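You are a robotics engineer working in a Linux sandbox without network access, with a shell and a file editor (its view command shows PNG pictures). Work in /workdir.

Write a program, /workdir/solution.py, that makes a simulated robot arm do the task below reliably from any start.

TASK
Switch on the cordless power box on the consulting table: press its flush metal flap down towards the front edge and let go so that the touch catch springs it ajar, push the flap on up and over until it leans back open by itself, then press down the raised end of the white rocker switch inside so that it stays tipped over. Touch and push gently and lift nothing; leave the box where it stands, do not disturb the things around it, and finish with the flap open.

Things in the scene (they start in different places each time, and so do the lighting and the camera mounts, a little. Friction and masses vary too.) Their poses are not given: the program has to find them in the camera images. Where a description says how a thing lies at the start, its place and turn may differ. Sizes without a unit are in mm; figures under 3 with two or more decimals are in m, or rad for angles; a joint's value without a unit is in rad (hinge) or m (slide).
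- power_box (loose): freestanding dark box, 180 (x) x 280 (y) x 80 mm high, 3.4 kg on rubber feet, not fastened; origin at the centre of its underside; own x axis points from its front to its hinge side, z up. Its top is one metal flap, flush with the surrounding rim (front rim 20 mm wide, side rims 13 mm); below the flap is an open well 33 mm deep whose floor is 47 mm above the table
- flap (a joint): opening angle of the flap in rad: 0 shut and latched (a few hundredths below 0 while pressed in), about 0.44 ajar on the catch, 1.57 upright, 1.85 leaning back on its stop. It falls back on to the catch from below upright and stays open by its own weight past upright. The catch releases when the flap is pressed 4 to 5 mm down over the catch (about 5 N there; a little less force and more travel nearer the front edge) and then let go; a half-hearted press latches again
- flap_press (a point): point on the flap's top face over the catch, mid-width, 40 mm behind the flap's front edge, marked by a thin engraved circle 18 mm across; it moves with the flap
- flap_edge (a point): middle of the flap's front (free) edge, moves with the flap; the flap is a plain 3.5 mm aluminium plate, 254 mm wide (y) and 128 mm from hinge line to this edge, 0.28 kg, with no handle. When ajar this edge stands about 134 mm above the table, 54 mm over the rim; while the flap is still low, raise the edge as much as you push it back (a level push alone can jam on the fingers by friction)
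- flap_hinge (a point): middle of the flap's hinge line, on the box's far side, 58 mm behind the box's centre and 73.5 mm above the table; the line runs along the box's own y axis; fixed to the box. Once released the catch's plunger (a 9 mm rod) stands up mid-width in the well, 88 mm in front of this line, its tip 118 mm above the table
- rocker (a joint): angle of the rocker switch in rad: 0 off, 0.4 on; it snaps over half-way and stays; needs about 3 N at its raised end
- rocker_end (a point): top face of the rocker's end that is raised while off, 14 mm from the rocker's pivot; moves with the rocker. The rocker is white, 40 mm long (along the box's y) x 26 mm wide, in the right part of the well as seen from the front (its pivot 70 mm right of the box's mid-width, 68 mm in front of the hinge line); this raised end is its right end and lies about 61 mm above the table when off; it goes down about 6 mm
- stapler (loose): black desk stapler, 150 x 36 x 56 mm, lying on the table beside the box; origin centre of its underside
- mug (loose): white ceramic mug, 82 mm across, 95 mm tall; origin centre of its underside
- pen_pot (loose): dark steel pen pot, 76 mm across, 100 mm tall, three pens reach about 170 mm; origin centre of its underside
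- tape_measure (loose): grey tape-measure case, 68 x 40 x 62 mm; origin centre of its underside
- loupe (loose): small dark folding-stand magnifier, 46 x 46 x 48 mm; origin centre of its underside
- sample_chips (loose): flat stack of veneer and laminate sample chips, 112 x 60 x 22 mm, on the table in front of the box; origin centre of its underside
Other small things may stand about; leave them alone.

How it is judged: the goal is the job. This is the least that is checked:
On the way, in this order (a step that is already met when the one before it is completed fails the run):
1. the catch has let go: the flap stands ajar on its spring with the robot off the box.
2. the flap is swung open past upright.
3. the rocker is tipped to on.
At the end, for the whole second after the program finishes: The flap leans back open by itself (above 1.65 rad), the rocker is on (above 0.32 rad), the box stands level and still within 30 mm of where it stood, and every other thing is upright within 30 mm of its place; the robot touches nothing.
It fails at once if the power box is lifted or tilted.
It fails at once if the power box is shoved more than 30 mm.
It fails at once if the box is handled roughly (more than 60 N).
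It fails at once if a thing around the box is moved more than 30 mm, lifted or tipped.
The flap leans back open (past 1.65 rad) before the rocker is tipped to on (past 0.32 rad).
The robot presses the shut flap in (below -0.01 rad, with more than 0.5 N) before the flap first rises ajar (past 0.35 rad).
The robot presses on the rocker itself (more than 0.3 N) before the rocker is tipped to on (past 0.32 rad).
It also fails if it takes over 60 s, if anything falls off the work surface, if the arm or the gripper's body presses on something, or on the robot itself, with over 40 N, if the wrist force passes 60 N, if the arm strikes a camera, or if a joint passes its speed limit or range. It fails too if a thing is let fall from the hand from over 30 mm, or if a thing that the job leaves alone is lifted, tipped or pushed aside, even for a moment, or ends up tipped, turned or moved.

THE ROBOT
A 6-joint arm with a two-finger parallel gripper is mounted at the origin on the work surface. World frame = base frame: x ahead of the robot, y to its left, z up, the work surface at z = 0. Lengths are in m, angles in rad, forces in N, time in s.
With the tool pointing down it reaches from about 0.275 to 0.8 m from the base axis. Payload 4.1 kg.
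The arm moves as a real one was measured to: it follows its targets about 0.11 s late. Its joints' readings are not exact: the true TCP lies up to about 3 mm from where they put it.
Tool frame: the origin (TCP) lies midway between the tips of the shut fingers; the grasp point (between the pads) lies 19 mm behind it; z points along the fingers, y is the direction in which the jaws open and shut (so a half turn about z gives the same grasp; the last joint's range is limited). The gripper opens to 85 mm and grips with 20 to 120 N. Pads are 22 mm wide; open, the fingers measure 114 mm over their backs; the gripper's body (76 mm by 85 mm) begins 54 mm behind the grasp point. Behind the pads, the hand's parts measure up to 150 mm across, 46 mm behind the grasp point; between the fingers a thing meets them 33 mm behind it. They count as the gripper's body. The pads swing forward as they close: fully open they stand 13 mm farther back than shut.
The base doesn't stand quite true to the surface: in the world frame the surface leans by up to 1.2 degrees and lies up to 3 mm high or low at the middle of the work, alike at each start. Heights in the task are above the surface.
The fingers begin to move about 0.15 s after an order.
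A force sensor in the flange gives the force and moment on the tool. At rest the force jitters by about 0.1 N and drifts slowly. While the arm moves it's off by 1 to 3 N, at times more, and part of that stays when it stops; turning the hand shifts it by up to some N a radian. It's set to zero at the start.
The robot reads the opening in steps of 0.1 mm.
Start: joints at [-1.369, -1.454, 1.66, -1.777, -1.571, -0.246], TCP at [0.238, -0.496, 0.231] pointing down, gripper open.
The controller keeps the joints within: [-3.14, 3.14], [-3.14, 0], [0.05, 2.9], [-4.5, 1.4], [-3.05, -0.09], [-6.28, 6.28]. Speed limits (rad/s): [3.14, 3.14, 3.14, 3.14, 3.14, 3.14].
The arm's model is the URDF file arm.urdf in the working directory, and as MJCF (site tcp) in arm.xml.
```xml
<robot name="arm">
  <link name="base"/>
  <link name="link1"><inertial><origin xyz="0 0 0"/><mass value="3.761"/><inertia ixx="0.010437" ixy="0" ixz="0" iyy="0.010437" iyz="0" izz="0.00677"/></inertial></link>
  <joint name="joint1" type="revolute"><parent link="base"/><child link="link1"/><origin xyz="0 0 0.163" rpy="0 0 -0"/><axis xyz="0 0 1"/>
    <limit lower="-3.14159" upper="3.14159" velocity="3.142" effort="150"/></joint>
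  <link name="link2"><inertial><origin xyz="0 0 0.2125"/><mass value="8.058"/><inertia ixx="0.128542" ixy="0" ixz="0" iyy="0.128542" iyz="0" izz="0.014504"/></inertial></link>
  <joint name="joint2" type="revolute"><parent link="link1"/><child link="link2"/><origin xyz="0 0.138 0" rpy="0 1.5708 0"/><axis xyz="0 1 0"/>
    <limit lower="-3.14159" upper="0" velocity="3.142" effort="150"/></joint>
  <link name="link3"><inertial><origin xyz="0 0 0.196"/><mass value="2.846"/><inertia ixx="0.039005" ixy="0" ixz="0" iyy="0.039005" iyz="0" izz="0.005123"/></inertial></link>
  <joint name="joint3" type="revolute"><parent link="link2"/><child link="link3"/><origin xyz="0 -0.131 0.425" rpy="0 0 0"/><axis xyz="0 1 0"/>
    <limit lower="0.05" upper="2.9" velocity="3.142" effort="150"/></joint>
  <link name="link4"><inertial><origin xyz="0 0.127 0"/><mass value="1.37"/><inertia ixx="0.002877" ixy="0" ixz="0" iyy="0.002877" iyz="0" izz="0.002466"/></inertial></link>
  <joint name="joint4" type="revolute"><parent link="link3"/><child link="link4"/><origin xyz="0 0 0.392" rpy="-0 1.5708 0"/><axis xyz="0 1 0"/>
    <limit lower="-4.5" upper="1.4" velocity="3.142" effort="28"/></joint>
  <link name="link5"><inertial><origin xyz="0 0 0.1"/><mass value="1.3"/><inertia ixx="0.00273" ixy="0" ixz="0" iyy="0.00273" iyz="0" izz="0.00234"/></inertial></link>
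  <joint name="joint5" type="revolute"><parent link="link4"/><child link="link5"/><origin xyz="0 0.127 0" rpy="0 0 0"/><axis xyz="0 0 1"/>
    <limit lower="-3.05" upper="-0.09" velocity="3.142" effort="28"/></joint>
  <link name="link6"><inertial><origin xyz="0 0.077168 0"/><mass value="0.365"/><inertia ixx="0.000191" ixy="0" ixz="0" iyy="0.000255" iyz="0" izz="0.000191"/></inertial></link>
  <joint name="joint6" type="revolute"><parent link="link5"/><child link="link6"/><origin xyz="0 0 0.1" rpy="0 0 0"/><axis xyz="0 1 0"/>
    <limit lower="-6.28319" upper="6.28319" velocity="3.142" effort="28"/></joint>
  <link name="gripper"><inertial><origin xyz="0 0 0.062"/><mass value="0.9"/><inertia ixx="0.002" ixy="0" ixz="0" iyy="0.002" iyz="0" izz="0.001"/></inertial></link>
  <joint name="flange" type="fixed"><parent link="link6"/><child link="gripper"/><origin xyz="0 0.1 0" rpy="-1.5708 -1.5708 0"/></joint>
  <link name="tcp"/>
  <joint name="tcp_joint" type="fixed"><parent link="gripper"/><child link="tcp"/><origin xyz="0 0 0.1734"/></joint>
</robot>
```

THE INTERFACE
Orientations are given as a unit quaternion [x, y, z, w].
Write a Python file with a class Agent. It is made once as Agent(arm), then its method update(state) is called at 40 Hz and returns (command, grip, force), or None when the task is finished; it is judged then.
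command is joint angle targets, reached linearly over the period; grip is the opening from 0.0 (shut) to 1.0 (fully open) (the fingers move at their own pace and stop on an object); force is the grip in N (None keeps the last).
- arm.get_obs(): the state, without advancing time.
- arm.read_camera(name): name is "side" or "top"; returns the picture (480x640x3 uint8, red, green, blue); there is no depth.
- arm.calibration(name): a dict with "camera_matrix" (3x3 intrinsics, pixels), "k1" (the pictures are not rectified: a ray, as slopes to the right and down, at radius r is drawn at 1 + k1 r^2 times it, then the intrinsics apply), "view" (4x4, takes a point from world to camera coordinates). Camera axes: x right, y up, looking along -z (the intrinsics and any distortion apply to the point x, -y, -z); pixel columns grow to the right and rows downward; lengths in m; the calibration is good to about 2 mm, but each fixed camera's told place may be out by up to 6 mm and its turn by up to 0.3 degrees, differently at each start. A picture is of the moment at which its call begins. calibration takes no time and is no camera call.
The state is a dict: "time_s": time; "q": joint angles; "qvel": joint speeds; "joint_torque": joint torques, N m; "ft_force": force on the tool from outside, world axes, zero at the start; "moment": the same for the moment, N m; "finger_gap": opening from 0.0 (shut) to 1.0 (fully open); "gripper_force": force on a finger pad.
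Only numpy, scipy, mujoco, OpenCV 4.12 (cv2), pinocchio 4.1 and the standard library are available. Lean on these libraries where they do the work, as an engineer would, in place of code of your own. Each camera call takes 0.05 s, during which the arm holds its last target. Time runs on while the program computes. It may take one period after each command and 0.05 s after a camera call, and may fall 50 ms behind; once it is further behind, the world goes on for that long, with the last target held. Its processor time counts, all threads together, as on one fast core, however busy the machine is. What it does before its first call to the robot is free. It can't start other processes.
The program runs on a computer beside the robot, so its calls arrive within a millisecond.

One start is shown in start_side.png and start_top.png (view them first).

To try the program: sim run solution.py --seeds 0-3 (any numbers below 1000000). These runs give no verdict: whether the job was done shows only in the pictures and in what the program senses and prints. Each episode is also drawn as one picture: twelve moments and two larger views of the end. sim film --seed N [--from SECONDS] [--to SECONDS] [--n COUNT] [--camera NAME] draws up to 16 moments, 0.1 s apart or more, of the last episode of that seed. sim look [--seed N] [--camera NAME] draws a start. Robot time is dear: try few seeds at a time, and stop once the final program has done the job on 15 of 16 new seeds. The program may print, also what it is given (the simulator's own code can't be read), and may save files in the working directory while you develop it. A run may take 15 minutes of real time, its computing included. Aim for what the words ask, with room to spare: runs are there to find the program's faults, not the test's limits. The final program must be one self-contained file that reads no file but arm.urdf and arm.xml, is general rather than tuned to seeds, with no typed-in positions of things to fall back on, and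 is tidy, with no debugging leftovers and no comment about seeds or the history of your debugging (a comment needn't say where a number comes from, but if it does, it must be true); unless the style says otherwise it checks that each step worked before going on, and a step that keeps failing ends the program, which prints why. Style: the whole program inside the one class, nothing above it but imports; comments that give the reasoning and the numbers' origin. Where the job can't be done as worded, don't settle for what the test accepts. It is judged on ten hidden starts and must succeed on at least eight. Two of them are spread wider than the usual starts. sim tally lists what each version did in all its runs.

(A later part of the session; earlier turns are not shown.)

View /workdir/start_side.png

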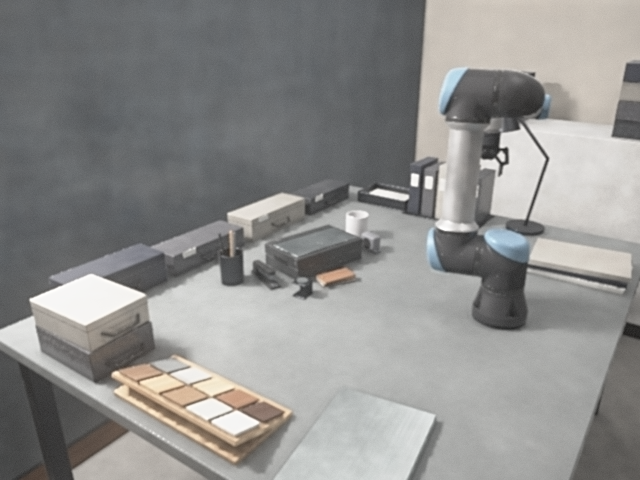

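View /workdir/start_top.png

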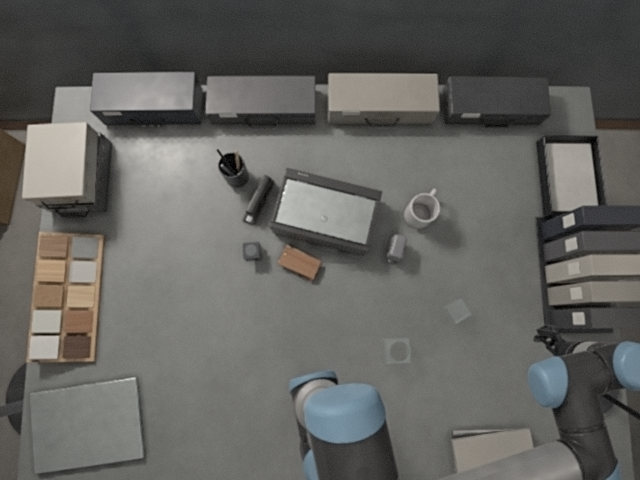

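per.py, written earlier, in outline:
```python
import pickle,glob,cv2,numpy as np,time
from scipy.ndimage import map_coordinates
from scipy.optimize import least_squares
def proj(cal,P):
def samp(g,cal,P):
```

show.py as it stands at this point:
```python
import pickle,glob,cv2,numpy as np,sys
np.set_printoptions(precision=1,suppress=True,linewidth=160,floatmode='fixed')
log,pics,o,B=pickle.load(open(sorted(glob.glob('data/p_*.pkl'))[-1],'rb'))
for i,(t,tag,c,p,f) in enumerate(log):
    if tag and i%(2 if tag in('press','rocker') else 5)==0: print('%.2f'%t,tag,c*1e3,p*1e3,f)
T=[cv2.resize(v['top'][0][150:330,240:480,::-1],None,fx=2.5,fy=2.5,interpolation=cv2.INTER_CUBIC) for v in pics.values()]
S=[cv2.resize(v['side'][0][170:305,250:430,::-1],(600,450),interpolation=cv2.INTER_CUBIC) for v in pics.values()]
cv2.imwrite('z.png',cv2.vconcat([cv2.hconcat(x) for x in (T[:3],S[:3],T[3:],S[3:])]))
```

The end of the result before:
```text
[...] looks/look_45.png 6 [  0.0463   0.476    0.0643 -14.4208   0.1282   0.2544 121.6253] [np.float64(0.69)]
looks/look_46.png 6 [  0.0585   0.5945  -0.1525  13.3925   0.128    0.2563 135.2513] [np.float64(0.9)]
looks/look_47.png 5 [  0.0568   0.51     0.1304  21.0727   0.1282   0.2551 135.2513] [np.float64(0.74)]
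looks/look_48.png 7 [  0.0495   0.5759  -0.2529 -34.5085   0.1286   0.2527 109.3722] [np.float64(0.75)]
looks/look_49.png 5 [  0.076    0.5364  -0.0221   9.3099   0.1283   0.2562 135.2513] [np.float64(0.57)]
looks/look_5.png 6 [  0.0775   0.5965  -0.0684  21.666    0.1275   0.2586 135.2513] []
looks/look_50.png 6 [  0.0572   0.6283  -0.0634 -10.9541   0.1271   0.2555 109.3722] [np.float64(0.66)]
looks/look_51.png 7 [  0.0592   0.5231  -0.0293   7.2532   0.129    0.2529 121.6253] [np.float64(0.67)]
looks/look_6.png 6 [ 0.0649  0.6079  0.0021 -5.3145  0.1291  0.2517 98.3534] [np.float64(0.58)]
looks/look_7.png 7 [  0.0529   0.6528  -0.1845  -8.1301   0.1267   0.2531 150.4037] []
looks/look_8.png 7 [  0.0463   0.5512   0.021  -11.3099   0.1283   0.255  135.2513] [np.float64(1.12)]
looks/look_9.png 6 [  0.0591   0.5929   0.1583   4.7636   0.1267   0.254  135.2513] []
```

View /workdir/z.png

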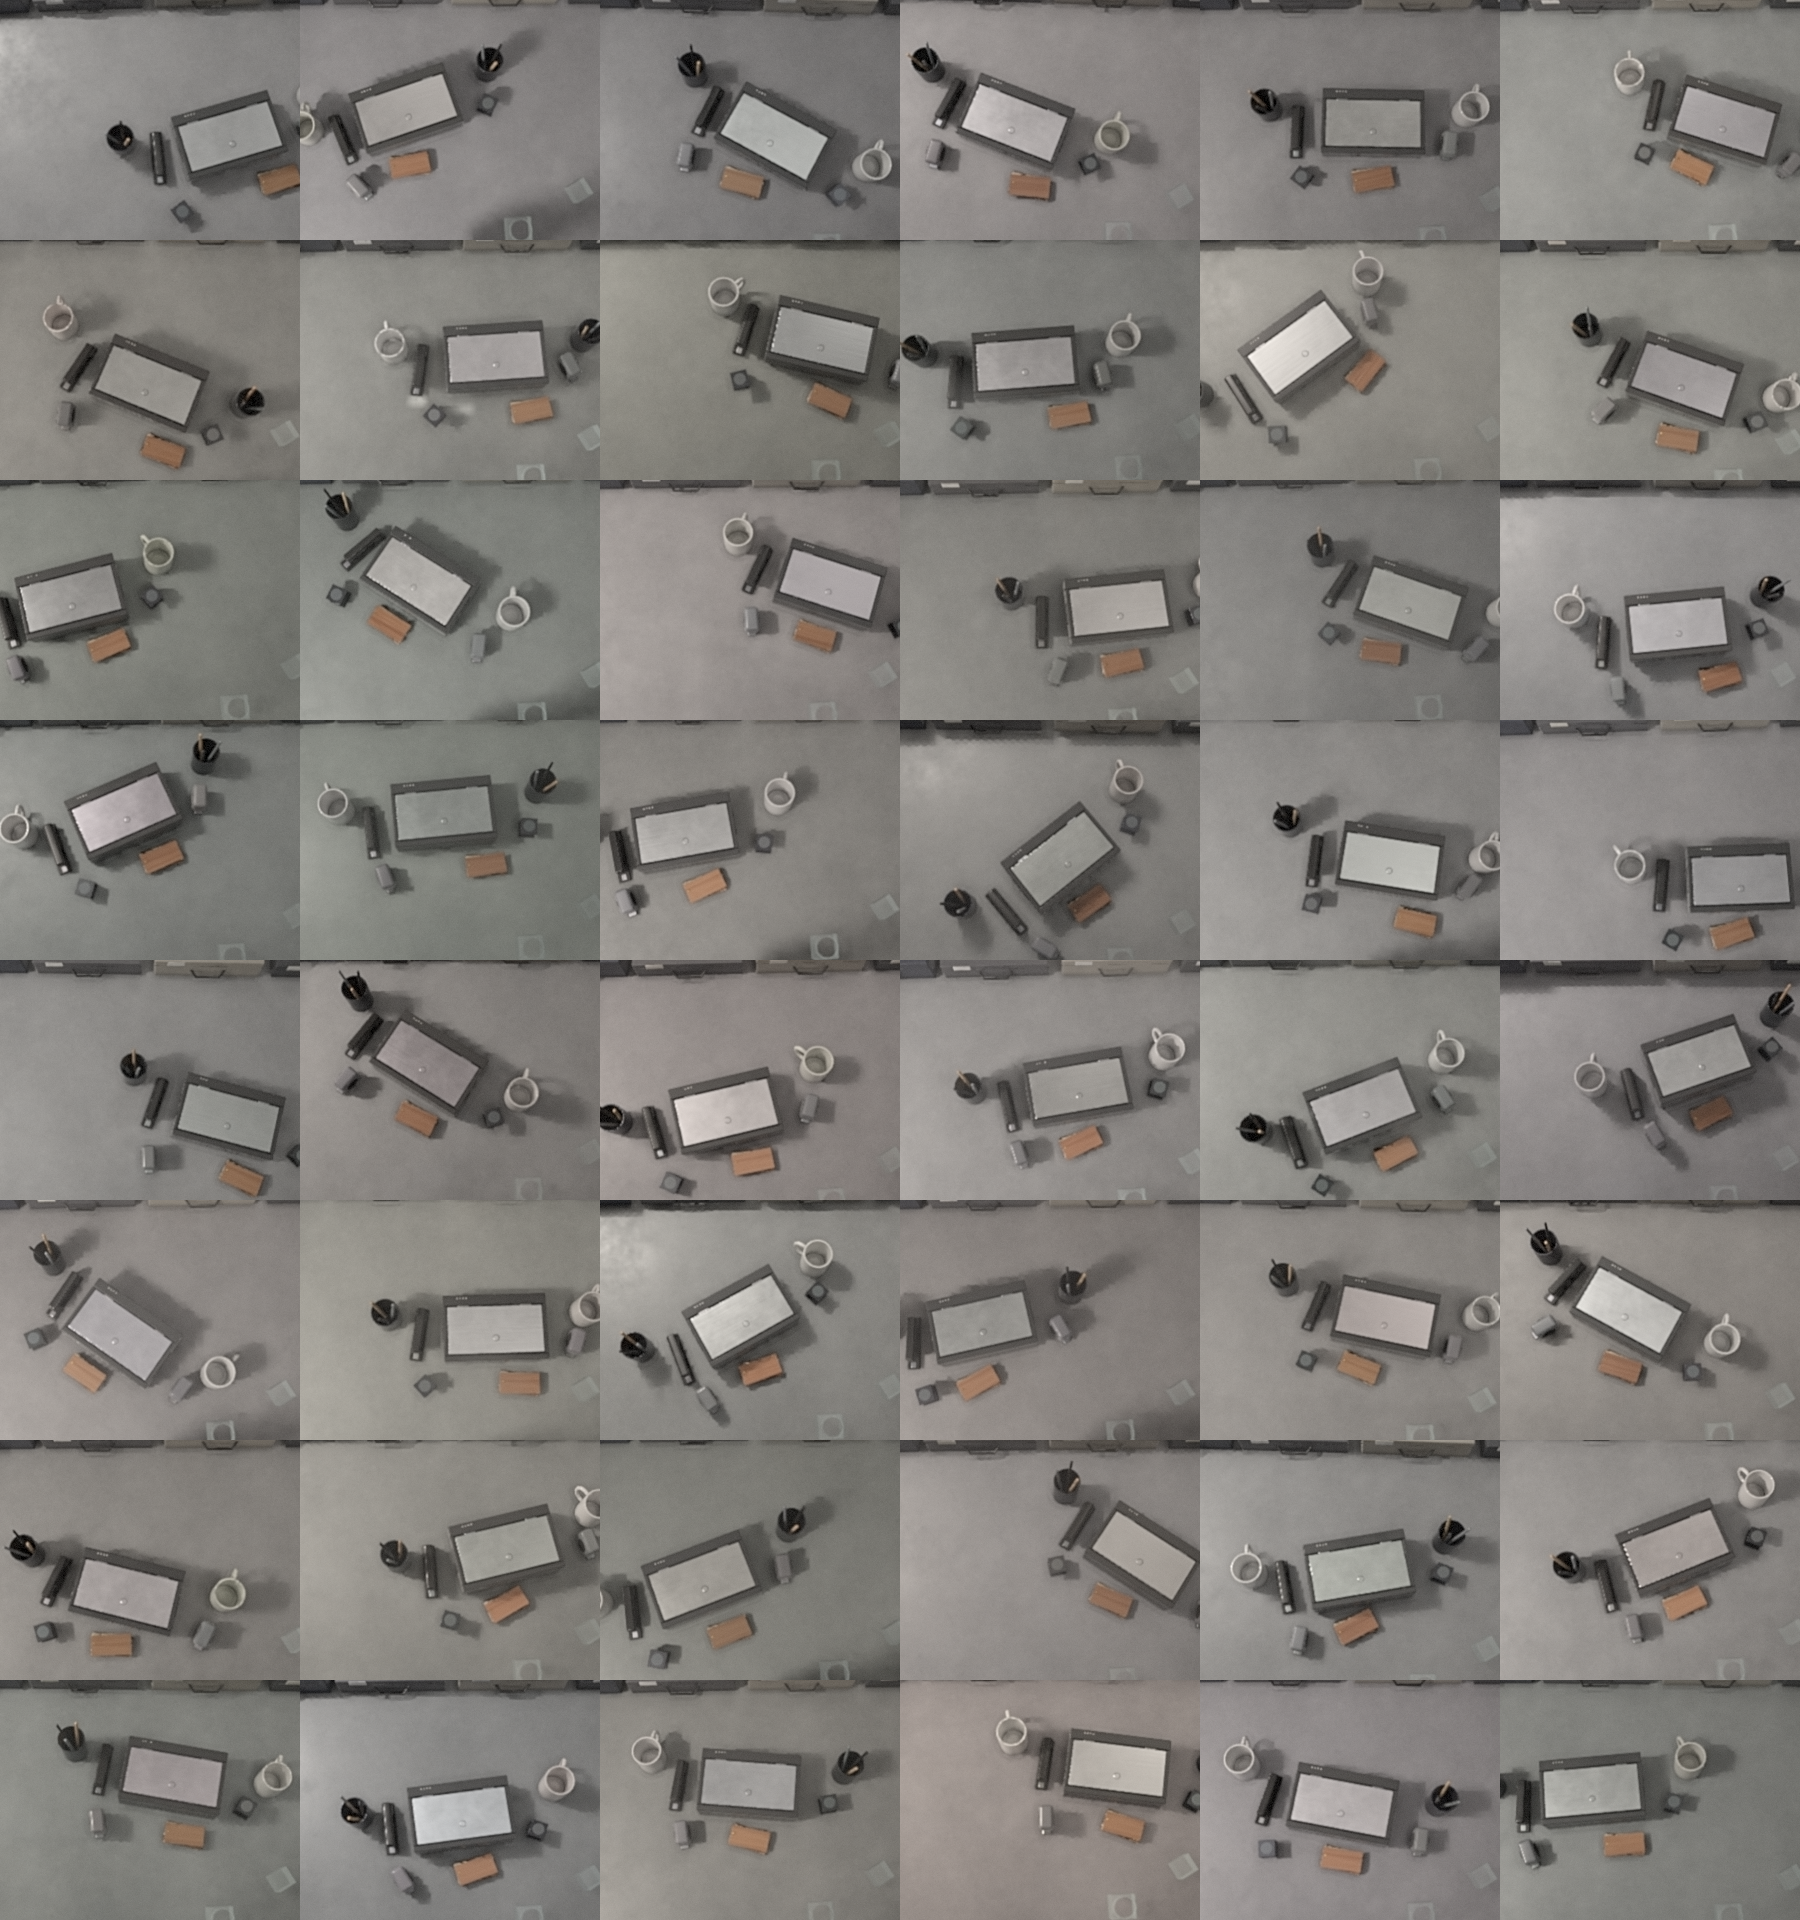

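```bash
cd /workdir; cat > solution.py <<'E'
from collections import deque

import cv2
import mujoco
import numpy as np
from scipy.ndimage import map_coordinates
from scipy.spatial.transform import Rotation


class Agent:
    """Opens the power box's flap and switches its rocker on, with shut fingers.

    The top camera finds the box. Camera mount and arm together can be over 10 mm
    out, too much for a 40 mm rocker, so three light touches correct the estimate:
    the box's front (x), the flap's top (z) and the well's right wall (y). The flap's
    state is checked by camera after each step, the rocker's by touch.

    Steps are generators that set self.target and yield once per control period.
    Points are in the box's frame (x front to hinge, y left, z up), in metres.
    """

    PERIOD = 0.025

    # The box and the fingers, from the task's description.
    BOX_FRONT = -0.090
    BOX_TOP = 0.080
    FLAP_LENGTH = 0.128
    FLAP_WIDTH = 0.254
    HINGE = np.array([0.058, 0.0, 0.0735])
    FLAP_CENTRE = np.array([0.058 - FLAP_LENGTH / 2, 0.0, BOX_TOP])
    FLAP_UNDERSIDE = 0.003   # above the hinge line: 80 - 3.5 - 73.5 mm
    MARK = np.array([-0.030, 0.0, BOX_TOP])   # engraved circle over the catch
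    RIGHT_WALL = -0.127      # half the box's 280 mm, less the 13 mm side rim
    ROCKER = np.array([-0.010, -0.070, 0.058])   # its top, over the pivot
    HALF_PAD = 0.011

    TRAVEL_HEIGHT = 0.26     # clears the open flap (0.20) and the pens (0.17)
    SEARCH = 0.017           # camera 6 + its 0.3 deg 6 + calibration 2 + arm 3 mm
    JOINT_SPEED = 0.9        # mean rad/s; the eased peak is 54 % of the limit
    TOUCH_SPEED = 0.006      # the arm's 0.11 s lag then overruns by under 1 mm
    TOUCH_FORCE = 1.8        # over the sensor's noise at that speed, under the rocker's 3 N
    FORCE_LIMIT = 10.0       # twice what the catch needs, too little to tilt 3.4 kg
    TRIES = 3
    LAST_START = 48.0        # s; a step begun later would not end within the 60 s

    def __init__(self, arm):
        self.arm = arm
        self.model = mujoco.MjModel.from_xml_path("arm.xml")
        self.data = mujoco.MjData(self.model)
        self.state = None
        self.target = None
        self.forces = deque(maxlen=6)
        self.axes = None          # the box's axes in the world
        self.seen_origin = None   # its origin as the camera sees it
        self.origin = None        # its origin as the arm feels it
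        self.shut_contrast = None
        self.script = self.run()

    def update(self, state):
        self.state = state
        self.forces.append(np.array(state["ft_force"]))
        if self.target is None:
            self.target = np.array(state["q"])
        try:
            next(self.script)
        except StopIteration:
            return None
        except RuntimeError as error:
            print(f"Gave up: {error}.")
            return None
        return self.target, 0.0, 40.0

    # ---------------------------------------------------------------- the job

    def run(self):
        self.locate_box()
        flap = "shut"
        for step, starts_from, ends_with in ((self.release_catch, "shut", "ajar"),
                                             (self.swing_flap, "ajar", "open"),
                                             (self.switch_rocker, "open", "open")):
            for attempt in range(self.TRIES):
                trouble = None
                try:
                    yield from step(attempt)
                except RuntimeError as error:
                    trouble = str(error)
                yield from self.leave_box()
                flap = self.flap_state()
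                if trouble is None and flap == ends_with:
                    break
                reason = f"{step.__name__}: {trouble or 'no effect'}, the flap is {flap}"
                print(f"Try {attempt + 1} failed in {reason}.")
                if (flap != starts_from or attempt + 1 == self.TRIES
                        or self.state["time_s"] > self.LAST_START):
                    raise RuntimeError(reason)
        print("Done: the flap is open and the rocker is on.")

    def release_catch(self, attempt):
        # Feel the box's front at mid-width, 10 mm below its top; the things that
        # lie on that side are lower.
        contact = np.array([self.BOX_FRONT - self.HALF_PAD, 0.0, self.BOX_TOP - 0.010])
        yield from self.arrive(contact - [self.SEARCH, 0, 0])
        yield from self.calibrate(contact, np.array([1.0, 0, 0]), self.SEARCH, "box's front")

        # The pads' hinge-side edge bears on the tilting flap, so that edge goes over
        # the catch. Surface and arm leave the height up to about 10 mm in doubt.
        contact = self.MARK - [self.HALF_PAD, 0, 0]
        above = contact + [0, 0, 0.012]
        yield from self.move([self.tip()[0], 0.0, above[2] + 0.005])
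        yield from self.move(above)
        yield from self.calibrate(contact, np.array([0, 0, -1.0]), 0.012, "flap")

        # The catch needs 4 to 5 mm; a hard stop was measured at about 6.2 mm.
        yield from self.press(contact - [0, 0, 0.0056 + 0.001 * attempt])
        # Let go slowly, so that the flap follows the fingers up and isn't flung.
        yield from self.move(contact + [0, 0, 0.060], speed=0.05)

    def swing_flap(self, attempt):
        # Tilted fingers reach under the edge; much more tilt would fold the wrist
        # against the upper arm when the box is near.
        tilt = 0.5
        along = np.array([np.sin(tilt), 0, -np.cos(tilt)])
        upper_side = np.array([np.cos(tilt), 0, np.sin(tilt)])
        # Start 10 mm of arc below the edge (ajar is 0.44 rad). At the end the tips,
        # which lead the edge, hold the flap at about 1.7 rad: well past upright,
        # and short of its stop, against which a push would tilt the box.
        first, last = 0.36, 1.62 + 0.04 * attempt

        def arc(share):
            # The fingers travel with the edge, so friction cannot jam it. Their
            # overlap shrinks, so whatever slip there is drags the edge upwards.
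            angle = first + share * (last - first)
            overlap = 0.027 - 0.007 * share
            edge = (self.HINGE
                    + self.FLAP_LENGTH * np.array([-np.cos(angle), 0, np.sin(angle)])
                    + self.FLAP_UNDERSIDE * np.array([np.sin(angle), 0, np.cos(angle)]))
            beside_plunger = np.array([0, -0.035, 0])
            return edge + beside_plunger + overlap * along - self.HALF_PAD * upper_side

        yield from self.arrive(arc(0) - 0.055 * along, tilt=tilt)
        yield from self.move(arc(0), speed=0.06)
        yield from self.follow(arc, 3.5)
        yield from self.wait(0.5)

    def switch_rocker(self, attempt):
        # With the jaws across the rocker, the pads' flat 22 mm side faces the wall.
        # Staying 3 mm forward of its middle gives the knuckles more room to the flap.
        x = self.ROCKER[0] - 0.003
        clear = self.BOX_TOP - 0.009   # below the rim, 10 mm above the rocker
        contact = np.array([x, self.RIGHT_WALL + self.HALF_PAD, clear])
        yield from self.arrive(contact + [0, self.SEARCH, 0], twist=np.pi / 2)
        yield from self.calibrate(contact, np.array([0, -1.0, 0]), self.SEARCH, "well's wall")

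        # The pads then cover 6 to 28 mm from the pivot: the raised end and no more.
        y = self.ROCKER[1] - 0.017
        yield from self.move([x, y, clear - 0.003])
        raised = yield from self.touch([x, y, self.ROCKER[2] - 0.002])
        if raised is None:
            raise RuntimeError("felt no raised end on the rocker")
        # The tip was measured to snap over after 4 mm and bottom out after 7 mm.
        yield from self.press([x, y, raised[2] - 0.0058 - 0.001 * attempt])

        # Let go and feel again: a rocker that stayed over is no longer in the way.
        yield from self.move([x, y, raised[2] + 0.003], speed=0.03)
        if (yield from self.touch([x, y, raised[2] - 0.004])) is not None:
            raise RuntimeError("the rocker did not stay over")

    # ----------------------------------------------------------------- vision

    def look(self):
        """Take a top picture; return a function from world points to brightness."""
        grey = cv2.cvtColor(self.arm.read_camera("top"), cv2.COLOR_RGB2GRAY).astype(np.float32)
        calibration = self.arm.calibration("top")
        view = np.asarray(calibration["view"])
        intrinsics = np.asarray(calibration["camera_matrix"])

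        def brightness(points):
            local = points @ view[:3, :3].T + view[:3, 3]
            slopes = local[..., :2] * [1, -1] / -local[..., 2:]
            slopes *= 1 + calibration["k1"] * np.sum(slopes ** 2, axis=-1, keepdims=True)
            pixels = slopes @ intrinsics[:2, :2].T + intrinsics[:2, 2]
            return map_coordinates(grey, [pixels[..., 1], pixels[..., 0]], order=1, mode="nearest")

        return brightness

    def patch(self, brightness, centre, half_x, half_y):
        """Brightness samples over a level rectangle given in the box's frame."""
        x, y = np.meshgrid(np.linspace(-half_x, half_x, 15), np.linspace(-half_y, half_y, 31))
        points = np.stack([x, y, np.zeros_like(x)], axis=-1) + centre
        return brightness(self.seen_origin + points @ self.axes.T)

    def find_flap(self, brightness):
        """World centre and yaw (up to a half turn) of the shut flap, or None.

        It is a light rectangle of known size inside a dark rim. The picture is
        resampled to scale at the flap's height, over all the arm can reach ahead,
        and cut at many grey levels, as the lighting varies.
        """
        cell, corner = 0.002, np.array([0.15, -0.65])
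        x, y = np.meshgrid(np.arange(corner[0], 0.95, cell), np.arange(corner[1], 0.65, cell))
        plan = brightness(np.stack([x, y, np.full_like(x, self.BOX_TOP)], axis=-1))
        plan = cv2.GaussianBlur(plan, (0, 0), 1.0)
        # In sample pictures the flap's misfit was under 0.1, all others' over 0.4.
        found, least_misfit = None, 0.25
        for level in np.geomspace(15, 245, 40):
            mask = (plan > level).astype(np.uint8)
            for outline in cv2.findContours(mask, cv2.RETR_LIST, cv2.CHAIN_APPROX_SIMPLE)[0]:
                area = cv2.contourArea(outline) * cell ** 2
                if area < 0.7 * self.FLAP_LENGTH * self.FLAP_WIDTH:
                    continue
                centre, sides, degrees = cv2.minAreaRect(outline)
                length, width = np.sort(sides) * cell
                misfit = (abs(length / self.FLAP_LENGTH - 1) + abs(width / self.FLAP_WIDTH - 1)
                          + 1 - area / (length * width))
                if misfit < least_misfit:
                    yaw = np.radians(degrees + (90 if sides[0] > sides[1] else 0))
                    found, least_misfit = (corner + cell * np.array(centre), yaw), misfit
        return found

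    def locate_box(self):
        for _ in range(self.TRIES):
            brightness = self.look()
            found = self.find_flap(brightness)
            if found is not None:
                break
        else:
            raise RuntimeError("the top camera shows no shut flap")
        centre, yaw = found

        def place(heading):
            self.axes = Rotation.from_euler("z", heading).as_matrix()
            self.seen_origin = np.r_[centre, self.BOX_TOP] - self.axes @ self.FLAP_CENTRE

        def mark_strength(heading):
            place(heading)
            return self.patch(brightness, self.MARK, 0.011, 0.011).std()

        # The engraved circle tells the front from the hinge side. Unless it is
        # clearly on the far half, the front is the side that faces the robot.
        if centre @ [np.cos(yaw), np.sin(yaw)] < 0:
            yaw += np.pi
        if mark_strength(yaw + np.pi) > 2 * mark_strength(yaw):
            yaw += np.pi
        place(yaw)
        self.origin = self.seen_origin.copy()
        self.shut_contrast = self.front_contrast(brightness)

    def front_contrast(self, brightness):
        """Log ratio of the strip that the shut flap's front covers to the front rim."""
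        edge = self.HINGE[0] - self.FLAP_LENGTH
        strip = self.patch(brightness, [edge + 0.007, 0, self.BOX_TOP], 0.003, 0.11)
        rim = self.patch(brightness, [edge - 0.010, 0, self.BOX_TOP], 0.004, 0.11)
        return np.log(np.median(strip) / np.median(rim))

    def rocker_contrast(self, brightness):
        """Log ratio of the white rocker's place to the well's floor on either side."""
        rocker = self.patch(brightness, self.ROCKER, 0.008, 0.014)
        floor = [self.patch(brightness, self.ROCKER + [side, 0, -0.011], 0.005, 0.014)
                 for side in (-0.030, 0.030)]
        return np.log(np.median(rocker) / np.median(floor))

    def flap_state(self):
        """Left alone, the flap can only be shut, ajar on the catch, or back on its stop.

        The rocker shows only in the last case. Ajar, the flap's front has moved
        back 15 mm or more in the picture and uncovered the dark well.
        """
        brightness = self.look()
        if self.rocker_contrast(brightness) > 0.2:
            return "open"
        return "shut" if self.front_contrast(brightness) > 0.65 * self.shut_contrast else "ajar"

    # ------------------------------------------------------------- kinematics

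    def forward(self, q):
        self.data.qpos[:] = q
        mujoco.mj_kinematics(self.model, self.data)
        tcp = self.data.site("tcp")
        return tcp.xpos.copy(), tcp.xmat.reshape(3, 3).copy()

    def inverse(self, position, rotation, guess):
        """Damped Newton steps from a nearby guess, which keeps the arm's posture."""
        q, jacobian = guess.copy(), np.zeros((6, 6))
        low, high = self.model.jnt_range.T
        for _ in range(100):
            here, turn = self.forward(q)
            error = np.r_[position - here, Rotation.from_matrix(rotation @ turn.T).as_rotvec()]
            if np.abs(error).max() < 1e-6:
                return q
            mujoco.mj_comPos(self.model, self.data)
            mujoco.mj_jacSite(self.model, self.data, jacobian[:3], jacobian[3:],
                              self.model.site("tcp").id)
            step = np.linalg.solve(jacobian.T @ jacobian + 1e-5 * np.eye(6), jacobian.T @ error)
            q = np.clip(q + step / max(1.0, np.abs(step).max() / 0.2), low + 0.03, high - 0.03)
        raise RuntimeError(f"the point {np.round(position, 3)} is out of reach")

    def to_box(self, position):
        return self.axes.T @ (position - self.origin)

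    def to_world(self, point):
        return self.origin + self.axes @ point

    def tip(self):
        """Where the fingertips are now, which lags where they were sent."""
        return self.to_box(self.forward(self.state["q"])[0])

    def aim(self):
        """Where the fingertips were last sent."""
        return self.to_box(self.forward(self.target)[0])

    # ----------------------------------------------------------------- motion

    def wait(self, seconds):
        for _ in range(round(seconds / self.PERIOD)):
            yield

    def eased(self, seconds):
        """Minimum-jerk progress from 0 to 1, one value per period."""
        t = np.linspace(0, 1, int(seconds / self.PERIOD) + 2)[1:]
        return t ** 3 * (10 - 15 * t + 6 * t ** 2)

    def tare(self):
        """Rest, then return the sensor's offset, which changes with every move."""
        yield from self.wait(0.35)
        return np.mean(self.forces, axis=0)

    def travel(self, position, rotation):
        """Joint move to a world pose, for use at travel height only."""
        start, here = self.target, self.forward(self.target)[0]
        guess = start.copy()
        guess[0] += np.arctan2(position[1], position[0]) - np.arctan2(here[1], here[0])
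        goal = self.inverse(position, rotation, guess)
        # A half turn of the hand gives the same shape: take the nearer one.
        goal[5] -= np.pi * np.round((goal[5] - start[5]) / np.pi)
        for share in self.eased(max(0.6, np.abs(goal - start).max() / self.JOINT_SPEED)):
            self.target = start + share * (goal - start)
            yield

    def follow(self, path, seconds, guarded=True):
        """Carry the fingertips along path(0..1) without turning the hand."""
        rotation = self.forward(self.target)[1]
        offset = np.mean(self.forces, axis=0)
        for share in self.eased(seconds):
            if guarded and np.linalg.norm(self.forces[-1] - offset) > self.FORCE_LIMIT:
                raise RuntimeError("the hand met something unexpected")
            self.target = self.inverse(self.to_world(path(share)), rotation, self.target)
            yield

    def move(self, point, speed=0.08, guarded=False):
        start = self.aim()
        way = point - start
        yield from self.follow(lambda share: start + share * way,
                               max(0.35, np.linalg.norm(way) / speed), guarded)

    def arrive(self, point, tilt=0.0, twist=0.0):
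        """Come straight down to a point. The jaws lie along the hinge unless twisted;
        a tilt points the fingers towards the hinge."""
        hand = Rotation.from_euler("YZX", [-tilt, twist, np.pi]).as_matrix()
        yield from self.travel(self.to_world([*point[:2], self.TRAVEL_HEIGHT]), self.axes @ hand)
        yield from self.tare()
        yield from self.move(point, speed=0.12, guarded=True)

    def leave_box(self):
        """Draw the fingers back along themselves, rise, and clear the camera's view."""
        pointing = self.axes.T @ self.forward(self.target)[1][:, 2]
        back = self.aim() - 0.05 * pointing
        yield from self.move([*back[:2], min(back[2], self.TRAVEL_HEIGHT)], speed=0.12)
        yield from self.move([*back[:2], self.TRAVEL_HEIGHT], speed=0.2)
        # Swing 0.85 rad off the box, across the table's middle, where there is room.
        bearing = np.arctan2(self.origin[1], self.origin[0])
        swing = Rotation.from_euler("z", -np.copysign(0.85, bearing)).as_matrix()
        park = swing @ [0.45 * np.cos(bearing), 0.45 * np.sin(bearing), self.TRAVEL_HEIGHT]
        yield from self.travel(park, swing @ self.axes @ np.diag([1.0, -1.0, -1.0]))
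        yield from self.wait(0.25)

    # ------------------------------------------------------------------ touch

    def creep(self, point, speed, force, offset):
        """Go slowly towards a point; return where the resistance passed force, or None."""
        start, rotation = self.aim(), self.forward(self.target)[1]
        distance = np.linalg.norm(point - start)
        direction = (point - start) / distance
        # The extra 0.2 s lets the lagging arm arrive.
        for time in np.arange(self.PERIOD, distance / speed + 0.2, self.PERIOD):
            if (offset - self.forces[-1]) @ self.axes @ direction > force:
                return self.tip()
            goal = start + direction * min(distance, speed * time)
            self.target = self.inverse(self.to_world(goal), rotation, self.target)
            yield
        return None

    def touch(self, point):
        """Feel towards a point; return where something was met, or None."""
        self.offset = yield from self.tare()
        return (yield from self.creep(point, self.TOUCH_SPEED, self.TOUCH_FORCE, self.offset))

    def press(self, point):
        """Press on from a touch, down to a point or until a hard stop is felt."""
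        yield from self.creep(point, 0.004, 0.8 * self.FORCE_LIMIT, self.offset)

    def calibrate(self, expected, direction, margin, name):
        """Touch a face of the box and shift the box's origin to agree with it."""
        met = yield from self.touch(expected + margin * direction)
        if met is None:
            raise RuntimeError(f"did not feel the {name}")
        self.origin = self.origin + self.axes @ direction * ((met - expected) @ direction)
E
cat > devtail.py <<'E'


import pickle, time as _t
class Agent(Agent):
    def __init__(s,arm):
        super().__init__(arm); s.log=[]; s.pics=[]; s.tag=''
    def update(s,st):
        r=super().update(st)
        if r is None:
            s.pics.append((s.arm.read_camera('top'),s.arm.calibration('top')))
            pickle.dump((s.log,s.pics,s.seen_origin,s.axes),open('data/d_%d.pkl'%_t.time_ns(),'wb'))
        elif s.axes is not None:
            g=s.script;n=[]
            while g is not None: n.append(g.gi_code.co_name); g=g.gi_yieldfrom
            s.log.append((st['time_s'],'/'.join(n[1:]),s.aim(),s.tip(),s.axes.T@st['ft_force']))
        return r
    def look(s):
        s.pics.append((s.arm.read_camera('top'),s.arm.calibration('top')))
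        return super().look()
    def flap_state(s):
        b=super().look(); r=super().flap_state()
        print('t=%.1f'%s.state['time_s'],r,'rocker %.2f front %.2f of %.2f'%(s.rocker_contrast(b),s.front_contrast(b),s.shut_contrast),'corr',(s.axes.T@(s.origin-s.seen_origin)*1e3).round(1),s.seen_origin.round(3))
        return r
E
cat > show.py <<'E'
import pickle,glob,cv2,numpy as np,sys,itertools
from per import samp
np.set_printoptions(precision=1,suppress=True,linewidth=160,floatmode='fixed')
rows=[]
for f in sorted(glob.glob('data/d_*.pkl'))[-int(sys.argv[1]):]:
    log,pics,o,B=pickle.load(open(f,'rb'));print(f,o.round(3).tolist())
    for tag,g in itertools.groupby(log,key=lambda r:r[1]):
        g=list(g);F=np.array([r[4] for r in g]);d=F-F[0];i=np.linalg.norm(d,axis=1).argmax()
        if len(sys.argv)>2 or ('leave' not in tag and 'tare' not in tag and 'travel' not in tag): print('  %5.1f %-48s'%(g[0][0],tag),g[-1][3]*1e3,'maxdF',d[i],'end',d[-1])
    V,U=np.meshgrid(np.arange(.33,-.33,-.0014),np.arange(.2,-.22,-.0014))
    P=np.dstack([U,V,U*0+.06])@B.T+o
    T=[samp(im.mean(2),c,P) for im,c in pics]
    rows.append(cv2.hconcat([T[0],T[1],T[-1],128+2*(T[-1]-T[0])]))
cv2.imwrite('z.png',np.clip(cv2.vconcat(rows),0,255).astype(np.uint8))
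E
cat solution.py devtail.py > dev.py; sim run dev.py --seeds 1-3; python3 show.py 3
```

View /workdir/z.png

```text
seed 1: ran (42.51 s, 0.26 s of it while the program computed)
  peaks (forces smoothed over 0.04 s; joint_speed as a share of its limit): {'wrist_N': 6.29, 'joint_speed': 0.53}
  printed:
    t=13.9 ajar rocker 0.04 front 0.38 of 0.66 corr [-5.1  0.   5.3] [0.577 0.239 0.   ]
    t=23.1 open rocker 0.42 front -0.14 of 0.66 corr [-5.1  0.   5.3] [0.577 0.239 0.   ]
    t=41.0 open rocker 0.42 front -0.15 of 0.66 corr [ -5.1 -13.9   5.3] [0.577 0.239 0.   ]
    Done: the flap is open and the rocker is on.
seed 2: ran (40.54 s, 0.09 s of it while the program computed)
  peaks (forces smoothed over 0.04 s; joint_speed as a share of its limit): {'wrist_N': 8.85, 'joint_speed': 0.53}
  printed:
    t=13.2 ajar rocker 0.03 front 0.15 of 0.76 corr [-9.   0.   2.2] [ 0.573  0.011 -0.   ]
    t=22.3 open rocker 0.61 front 0.40 of 0.76 corr [-9.   0.   2.2] [ 0.573  0.011 -0.   ]
    t=39.0 open rocker 0.46 front 0.40 of 0.76 corr [-9.  -6.2  2.2] [ 0.573  0.011 -0.   ]
    Done: the flap is open and the rocker is on.
seed 3: ran (40.8 s, 0.1 s of it while the program computed)
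  peaks (forces smoothed over 0.04 s; joint_speed as a share of its limit): {'wrist_N': 7.53, 'joint_speed': 0.53}
  printed:
    t=14.3 ajar rocker 0.00 front 0.11 of 0.74 corr [-2.2  0.   1.7] [0.547 0.005 0.   ]
    t=23.4 open rocker 0.54 front 0.38 of 0.74 corr [-2.2  0.   1.7] [0.547 0.005 0.   ]
    t=39.3 open rocker 0.41 front 0.38 of 0.74 corr [-2.2 -1.8  1.7] [0.547 0.005 0.   ]
    Done: the flap is open and the rocker is on.
seed 1 drawn, picture: /workdir/pics/film_16_1.png
seed 2 drawn, picture: /workdir/pics/film_16_2.png
seed 3 drawn, picture: /workdir/pics/film_16_3.png
3 run
data/d_1799219778635463118.pkl [0.547, 0.005, 0.0]
    1.7 release_catch/arrive/move/follow                 [-118.1    0.0   71.5] maxdF [ 0.1 -0.2  2.1] end [ 0.2  0.1 -0.1]
    3.7 release_catch/calibrate/touch/creep              [-103.3   -0.0   70.0] maxdF [-0.7  0.5  0.2] end [-0.1  0.5 -0.0]
    6.2 release_catch/move/follow                        [-44.2  -0.0  92.2] maxdF [-4.0  0.2  4.0] end [ 3.2 -0.1 -2.2]
    7.7 release_catch/calibrate/touch/creep              [-41.0   0.0  81.9] maxdF [-0.6  0.2  1.8] end [-0.6  0.2  1.8]
    9.6 release_catch/press/creep                        [-41.1   0.1  74.5] maxdF [-3.0  0.8  3.3] end [-2.9  1.0  3.1]
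   11.0 release_catch/move/follow                        [-40.9  -0.0 139.2] maxdF [ 5.5 -1.0 -5.0] end [ 4.0 -0.9 -4.9]
   15.6 swing_flap/arrive/move/follow                    [-83.9 -35.0 143.7] maxdF [-1.6  0.7 -0.7] end [-0.4  0.1 -0.5]
   16.6 swing_flap/move/follow                           [-58.4 -35.0  93.9] maxdF [-0.4  1.2  1.5] end [ 0.2 -0.0  0.2]
   17.5 swing_flap/follow                                [ 67.1 -35.0 178.4] maxdF [-1.4  0.6 -1.5] end [-0.2  0.2  0.3]
   21.0 swing_flap/wait                                  [ 67.2 -35.0 178.4] maxdF [-0.1 -0.5 -0.0] end [-0.1 -0.0 -0.0]
   25.5 switch_rocker/arrive/move/follow                 [-13.1 -99.0  72.4] maxdF [1.0 1.0 0.8] end [-0.4 -0.1 -0.1]
   27.4 switch_rocker/calibrate/touch/creep              [ -13.0 -117.7   71.0] maxdF [0.8 0.5 0.2] end [0.1 0.4 0.0]
   30.7 switch_rocker/move/follow                        [-13.0 -94.7  68.8] maxdF [ 0.5 -3.7 -0.2] end [ 0.6 -2.2 -0.3]
   31.4 switch_rocker/touch/creep                        [-13.0 -87.0  61.1] maxdF [-0.1  0.2  1.4] end [-0.1  0.2  1.4]
   32.7 switch_rocker/press/creep                        [-13.0 -87.0  55.2] maxdF [ 0.8  0.1 -3.0] end [ 0.5  0.2 -2.7]
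   34.2 switch_rocker/move/follow                        [-13.0 -87.0  61.4] maxdF [ 0.6 -0.1 -0.7] end [ 0.2 -0.1 -0.2]
   34.9 switch_rocker/touch/creep                        [-13.0 -87.0  57.1] maxdF [ 0.3 -0.2  1.0] end [-0.1  0.2  0.5]
data/d_1799219778897264843.pkl [0.573, 0.011, -0.0]
    1.8 release_catch/arrive/move/follow                 [-118.1    0.0   71.4] maxdF [ 0.1  1.1 -1.0] end [ 0.9 -0.2  0.3]
    3.7 release_catch/calibrate/touch/creep              [-110.1    0.0   70.0] maxdF [-1.4  0.2  0.6] end [-1.4  0.2  0.6]
    5.2 release_catch/move/follow                        [-44.2  -0.0  92.2] maxdF [ 2.1  0.2 -7.0] end [ 4.9 -0.8 -3.1]
    6.6 release_catch/calibrate/touch/creep              [-41.0   0.0  82.3] maxdF [-0.7  0.5  1.7] end [-0.7  0.5  1.7]
    8.4 release_catch/press/creep                        [-41.1   0.1  74.6] maxdF [-2.9  0.4  3.6] end [-2.9  0.4  3.6]
    9.8 release_catch/move/follow                        [-40.9  -0.0 139.2] maxdF [ 7.4 -1.2 -3.9] end [ 3.9 -0.6 -5.0]
   14.5 swing_flap/arrive/move/follow                    [-83.9 -35.0 143.7] maxdF [-0.9 -0.5  1.4] end [ 0.4  0.1 -0.1]
   15.5 swing_flap/move/follow                           [-58.4 -35.0  93.9] maxdF [0.0 0.9 0.9] end [ 0.4 -0.1 -0.2]
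   16.4 swing_flap/follow                                [ 67.1 -35.0 178.4] maxdF [-0.7  0.0 -2.2] end [-0.5  0.3 -0.1]
   19.9 swing_flap/wait                                  [ 67.2 -35.0 178.4] maxdF [ 0.1  0.3 -0.1] end [-0.0  0.1 -0.2]
   24.5 switch_rocker/arrive/move/follow                 [-13.1 -99.0  72.4] maxdF [-0.8 -1.0 -1.1] end [-0.1  0.4  0.2]
   26.4 switch_rocker/calibrate/touch/creep              [ -13.0 -122.1   71.0] maxdF [-0.8  0.7  0.0] end [-0.3  0.5  0.2]
   30.4 switch_rocker/move/follow                        [-13.0 -94.7  68.8] maxdF [ 0.4 -3.8 -0.9] end [-0.6 -1.9 -0.3]
   31.1 switch_rocker/touch/creep                        [-13.0 -87.0  60.8] maxdF [-0.4  0.8  0.8] end [-0.4  0.8  0.8]
   32.4 switch_rocker/press/creep                        [-13.0 -87.0  54.9] maxdF [-1.6 -1.2  2.7] end [ 0.3 -0.1 -1.9]
   33.9 switch_rocker/move/follow                        [-13.0 -87.0  61.1] maxdF [ 0.5  0.6 -0.6] end [ 0.5  0.6 -0.6]
   34.6 switch_rocker/touch/creep                        [-13.0 -87.0  56.8] maxdF [-0.1 -0.6  0.7] end [ 0.1 -0.1  0.5]
data/d_1799219780781394553.pkl [0.577, 0.239, 0.0]
    2.3 release_catch/arrive/move/follow                 [-118.1    0.0   71.4] maxdF [0.1 0.6 1.8] end [-0.1  0.1 -0.1]
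    4.3 release_catch/calibrate/touch/creep              [-106.2    0.0   70.0] maxdF [-0.5  0.6 -0.4] end [-0.5  0.6 -0.4]
    6.4 release_catch/move/follow                        [-44.2  -0.0  92.2] maxdF [-4.7  0.2  4.1] end [ 2.6 -0.5 -0.2]
    7.8 release_catch/calibrate/touch/creep              [-41.0   0.0  85.5] maxdF [-0.8  0.0  1.6] end [-0.8  0.0  1.6]
    9.1 release_catch/press/creep                        [-41.1   0.0  74.6] maxdF [-2.7  0.7  3.1] end [-2.3  0.6  2.7]
   10.5 release_catch/move/follow                        [-40.9  -0.0 139.2] maxdF [ 4.9 -0.9 -5.6] end [ 3.8 -0.9 -5.7]
   15.2 swing_flap/arrive/move/follow                    [-83.9 -35.0 143.7] maxdF [ 0.8  1.2 -1.0] end [-0.4  0.4 -1.0]
   16.2 swing_flap/move/follow                           [-58.4 -35.0  93.9] maxdF [-0.2 -0.5  1.4] end [-0.2 -0.4  0.5]
   17.1 swing_flap/follow                                [ 67.1 -35.0 178.4] maxdF [-0.5  0.2 -2.0] end [-0.2  0.0  0.2]
   20.6 swing_flap/wait                                  [ 67.2 -35.0 178.4] maxdF [-0.1 -0.3  0.2] end [0.0 0.0 0.2]
   25.2 switch_rocker/arrive/move/follow                 [-13.1 -99.0  72.4] maxdF [ 1.4 -1.0  0.6] end [-0.2  0.2  0.2]
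   27.2 switch_rocker/calibrate/touch/creep              [ -13.0 -129.7   71.0] maxdF [-0.9  0.5  0.2] end [-0.2  0.5 -0.0]
   32.4 switch_rocker/move/follow                        [-13.0 -94.7  68.7] maxdF [ 0.0 -3.4 -0.2] end [-0.4 -0.6  0.3]
   33.1 switch_rocker/touch/creep                        [-13.0 -87.0  61.9] maxdF [-0.2  0.3  1.2] end [-0.2  0.3  1.2]
   34.3 switch_rocker/press/creep                        [-13.0 -87.0  56.0] maxdF [-1.0 -2.5  1.4] end [ 0.5 -0.1 -2.2]
   35.8 switch_rocker/move/follow                        [-13.0 -87.0  62.2] maxdF [-0.5  0.2 -0.7] end [ 0.0 -0.1 -0.4]
   36.5 switch_rocker/touch/creep                        [-13.0 -87.0  57.8] maxdF [ 0.5 -0.5 -0.1] end [ 0.5 -0.3  0.3]
```

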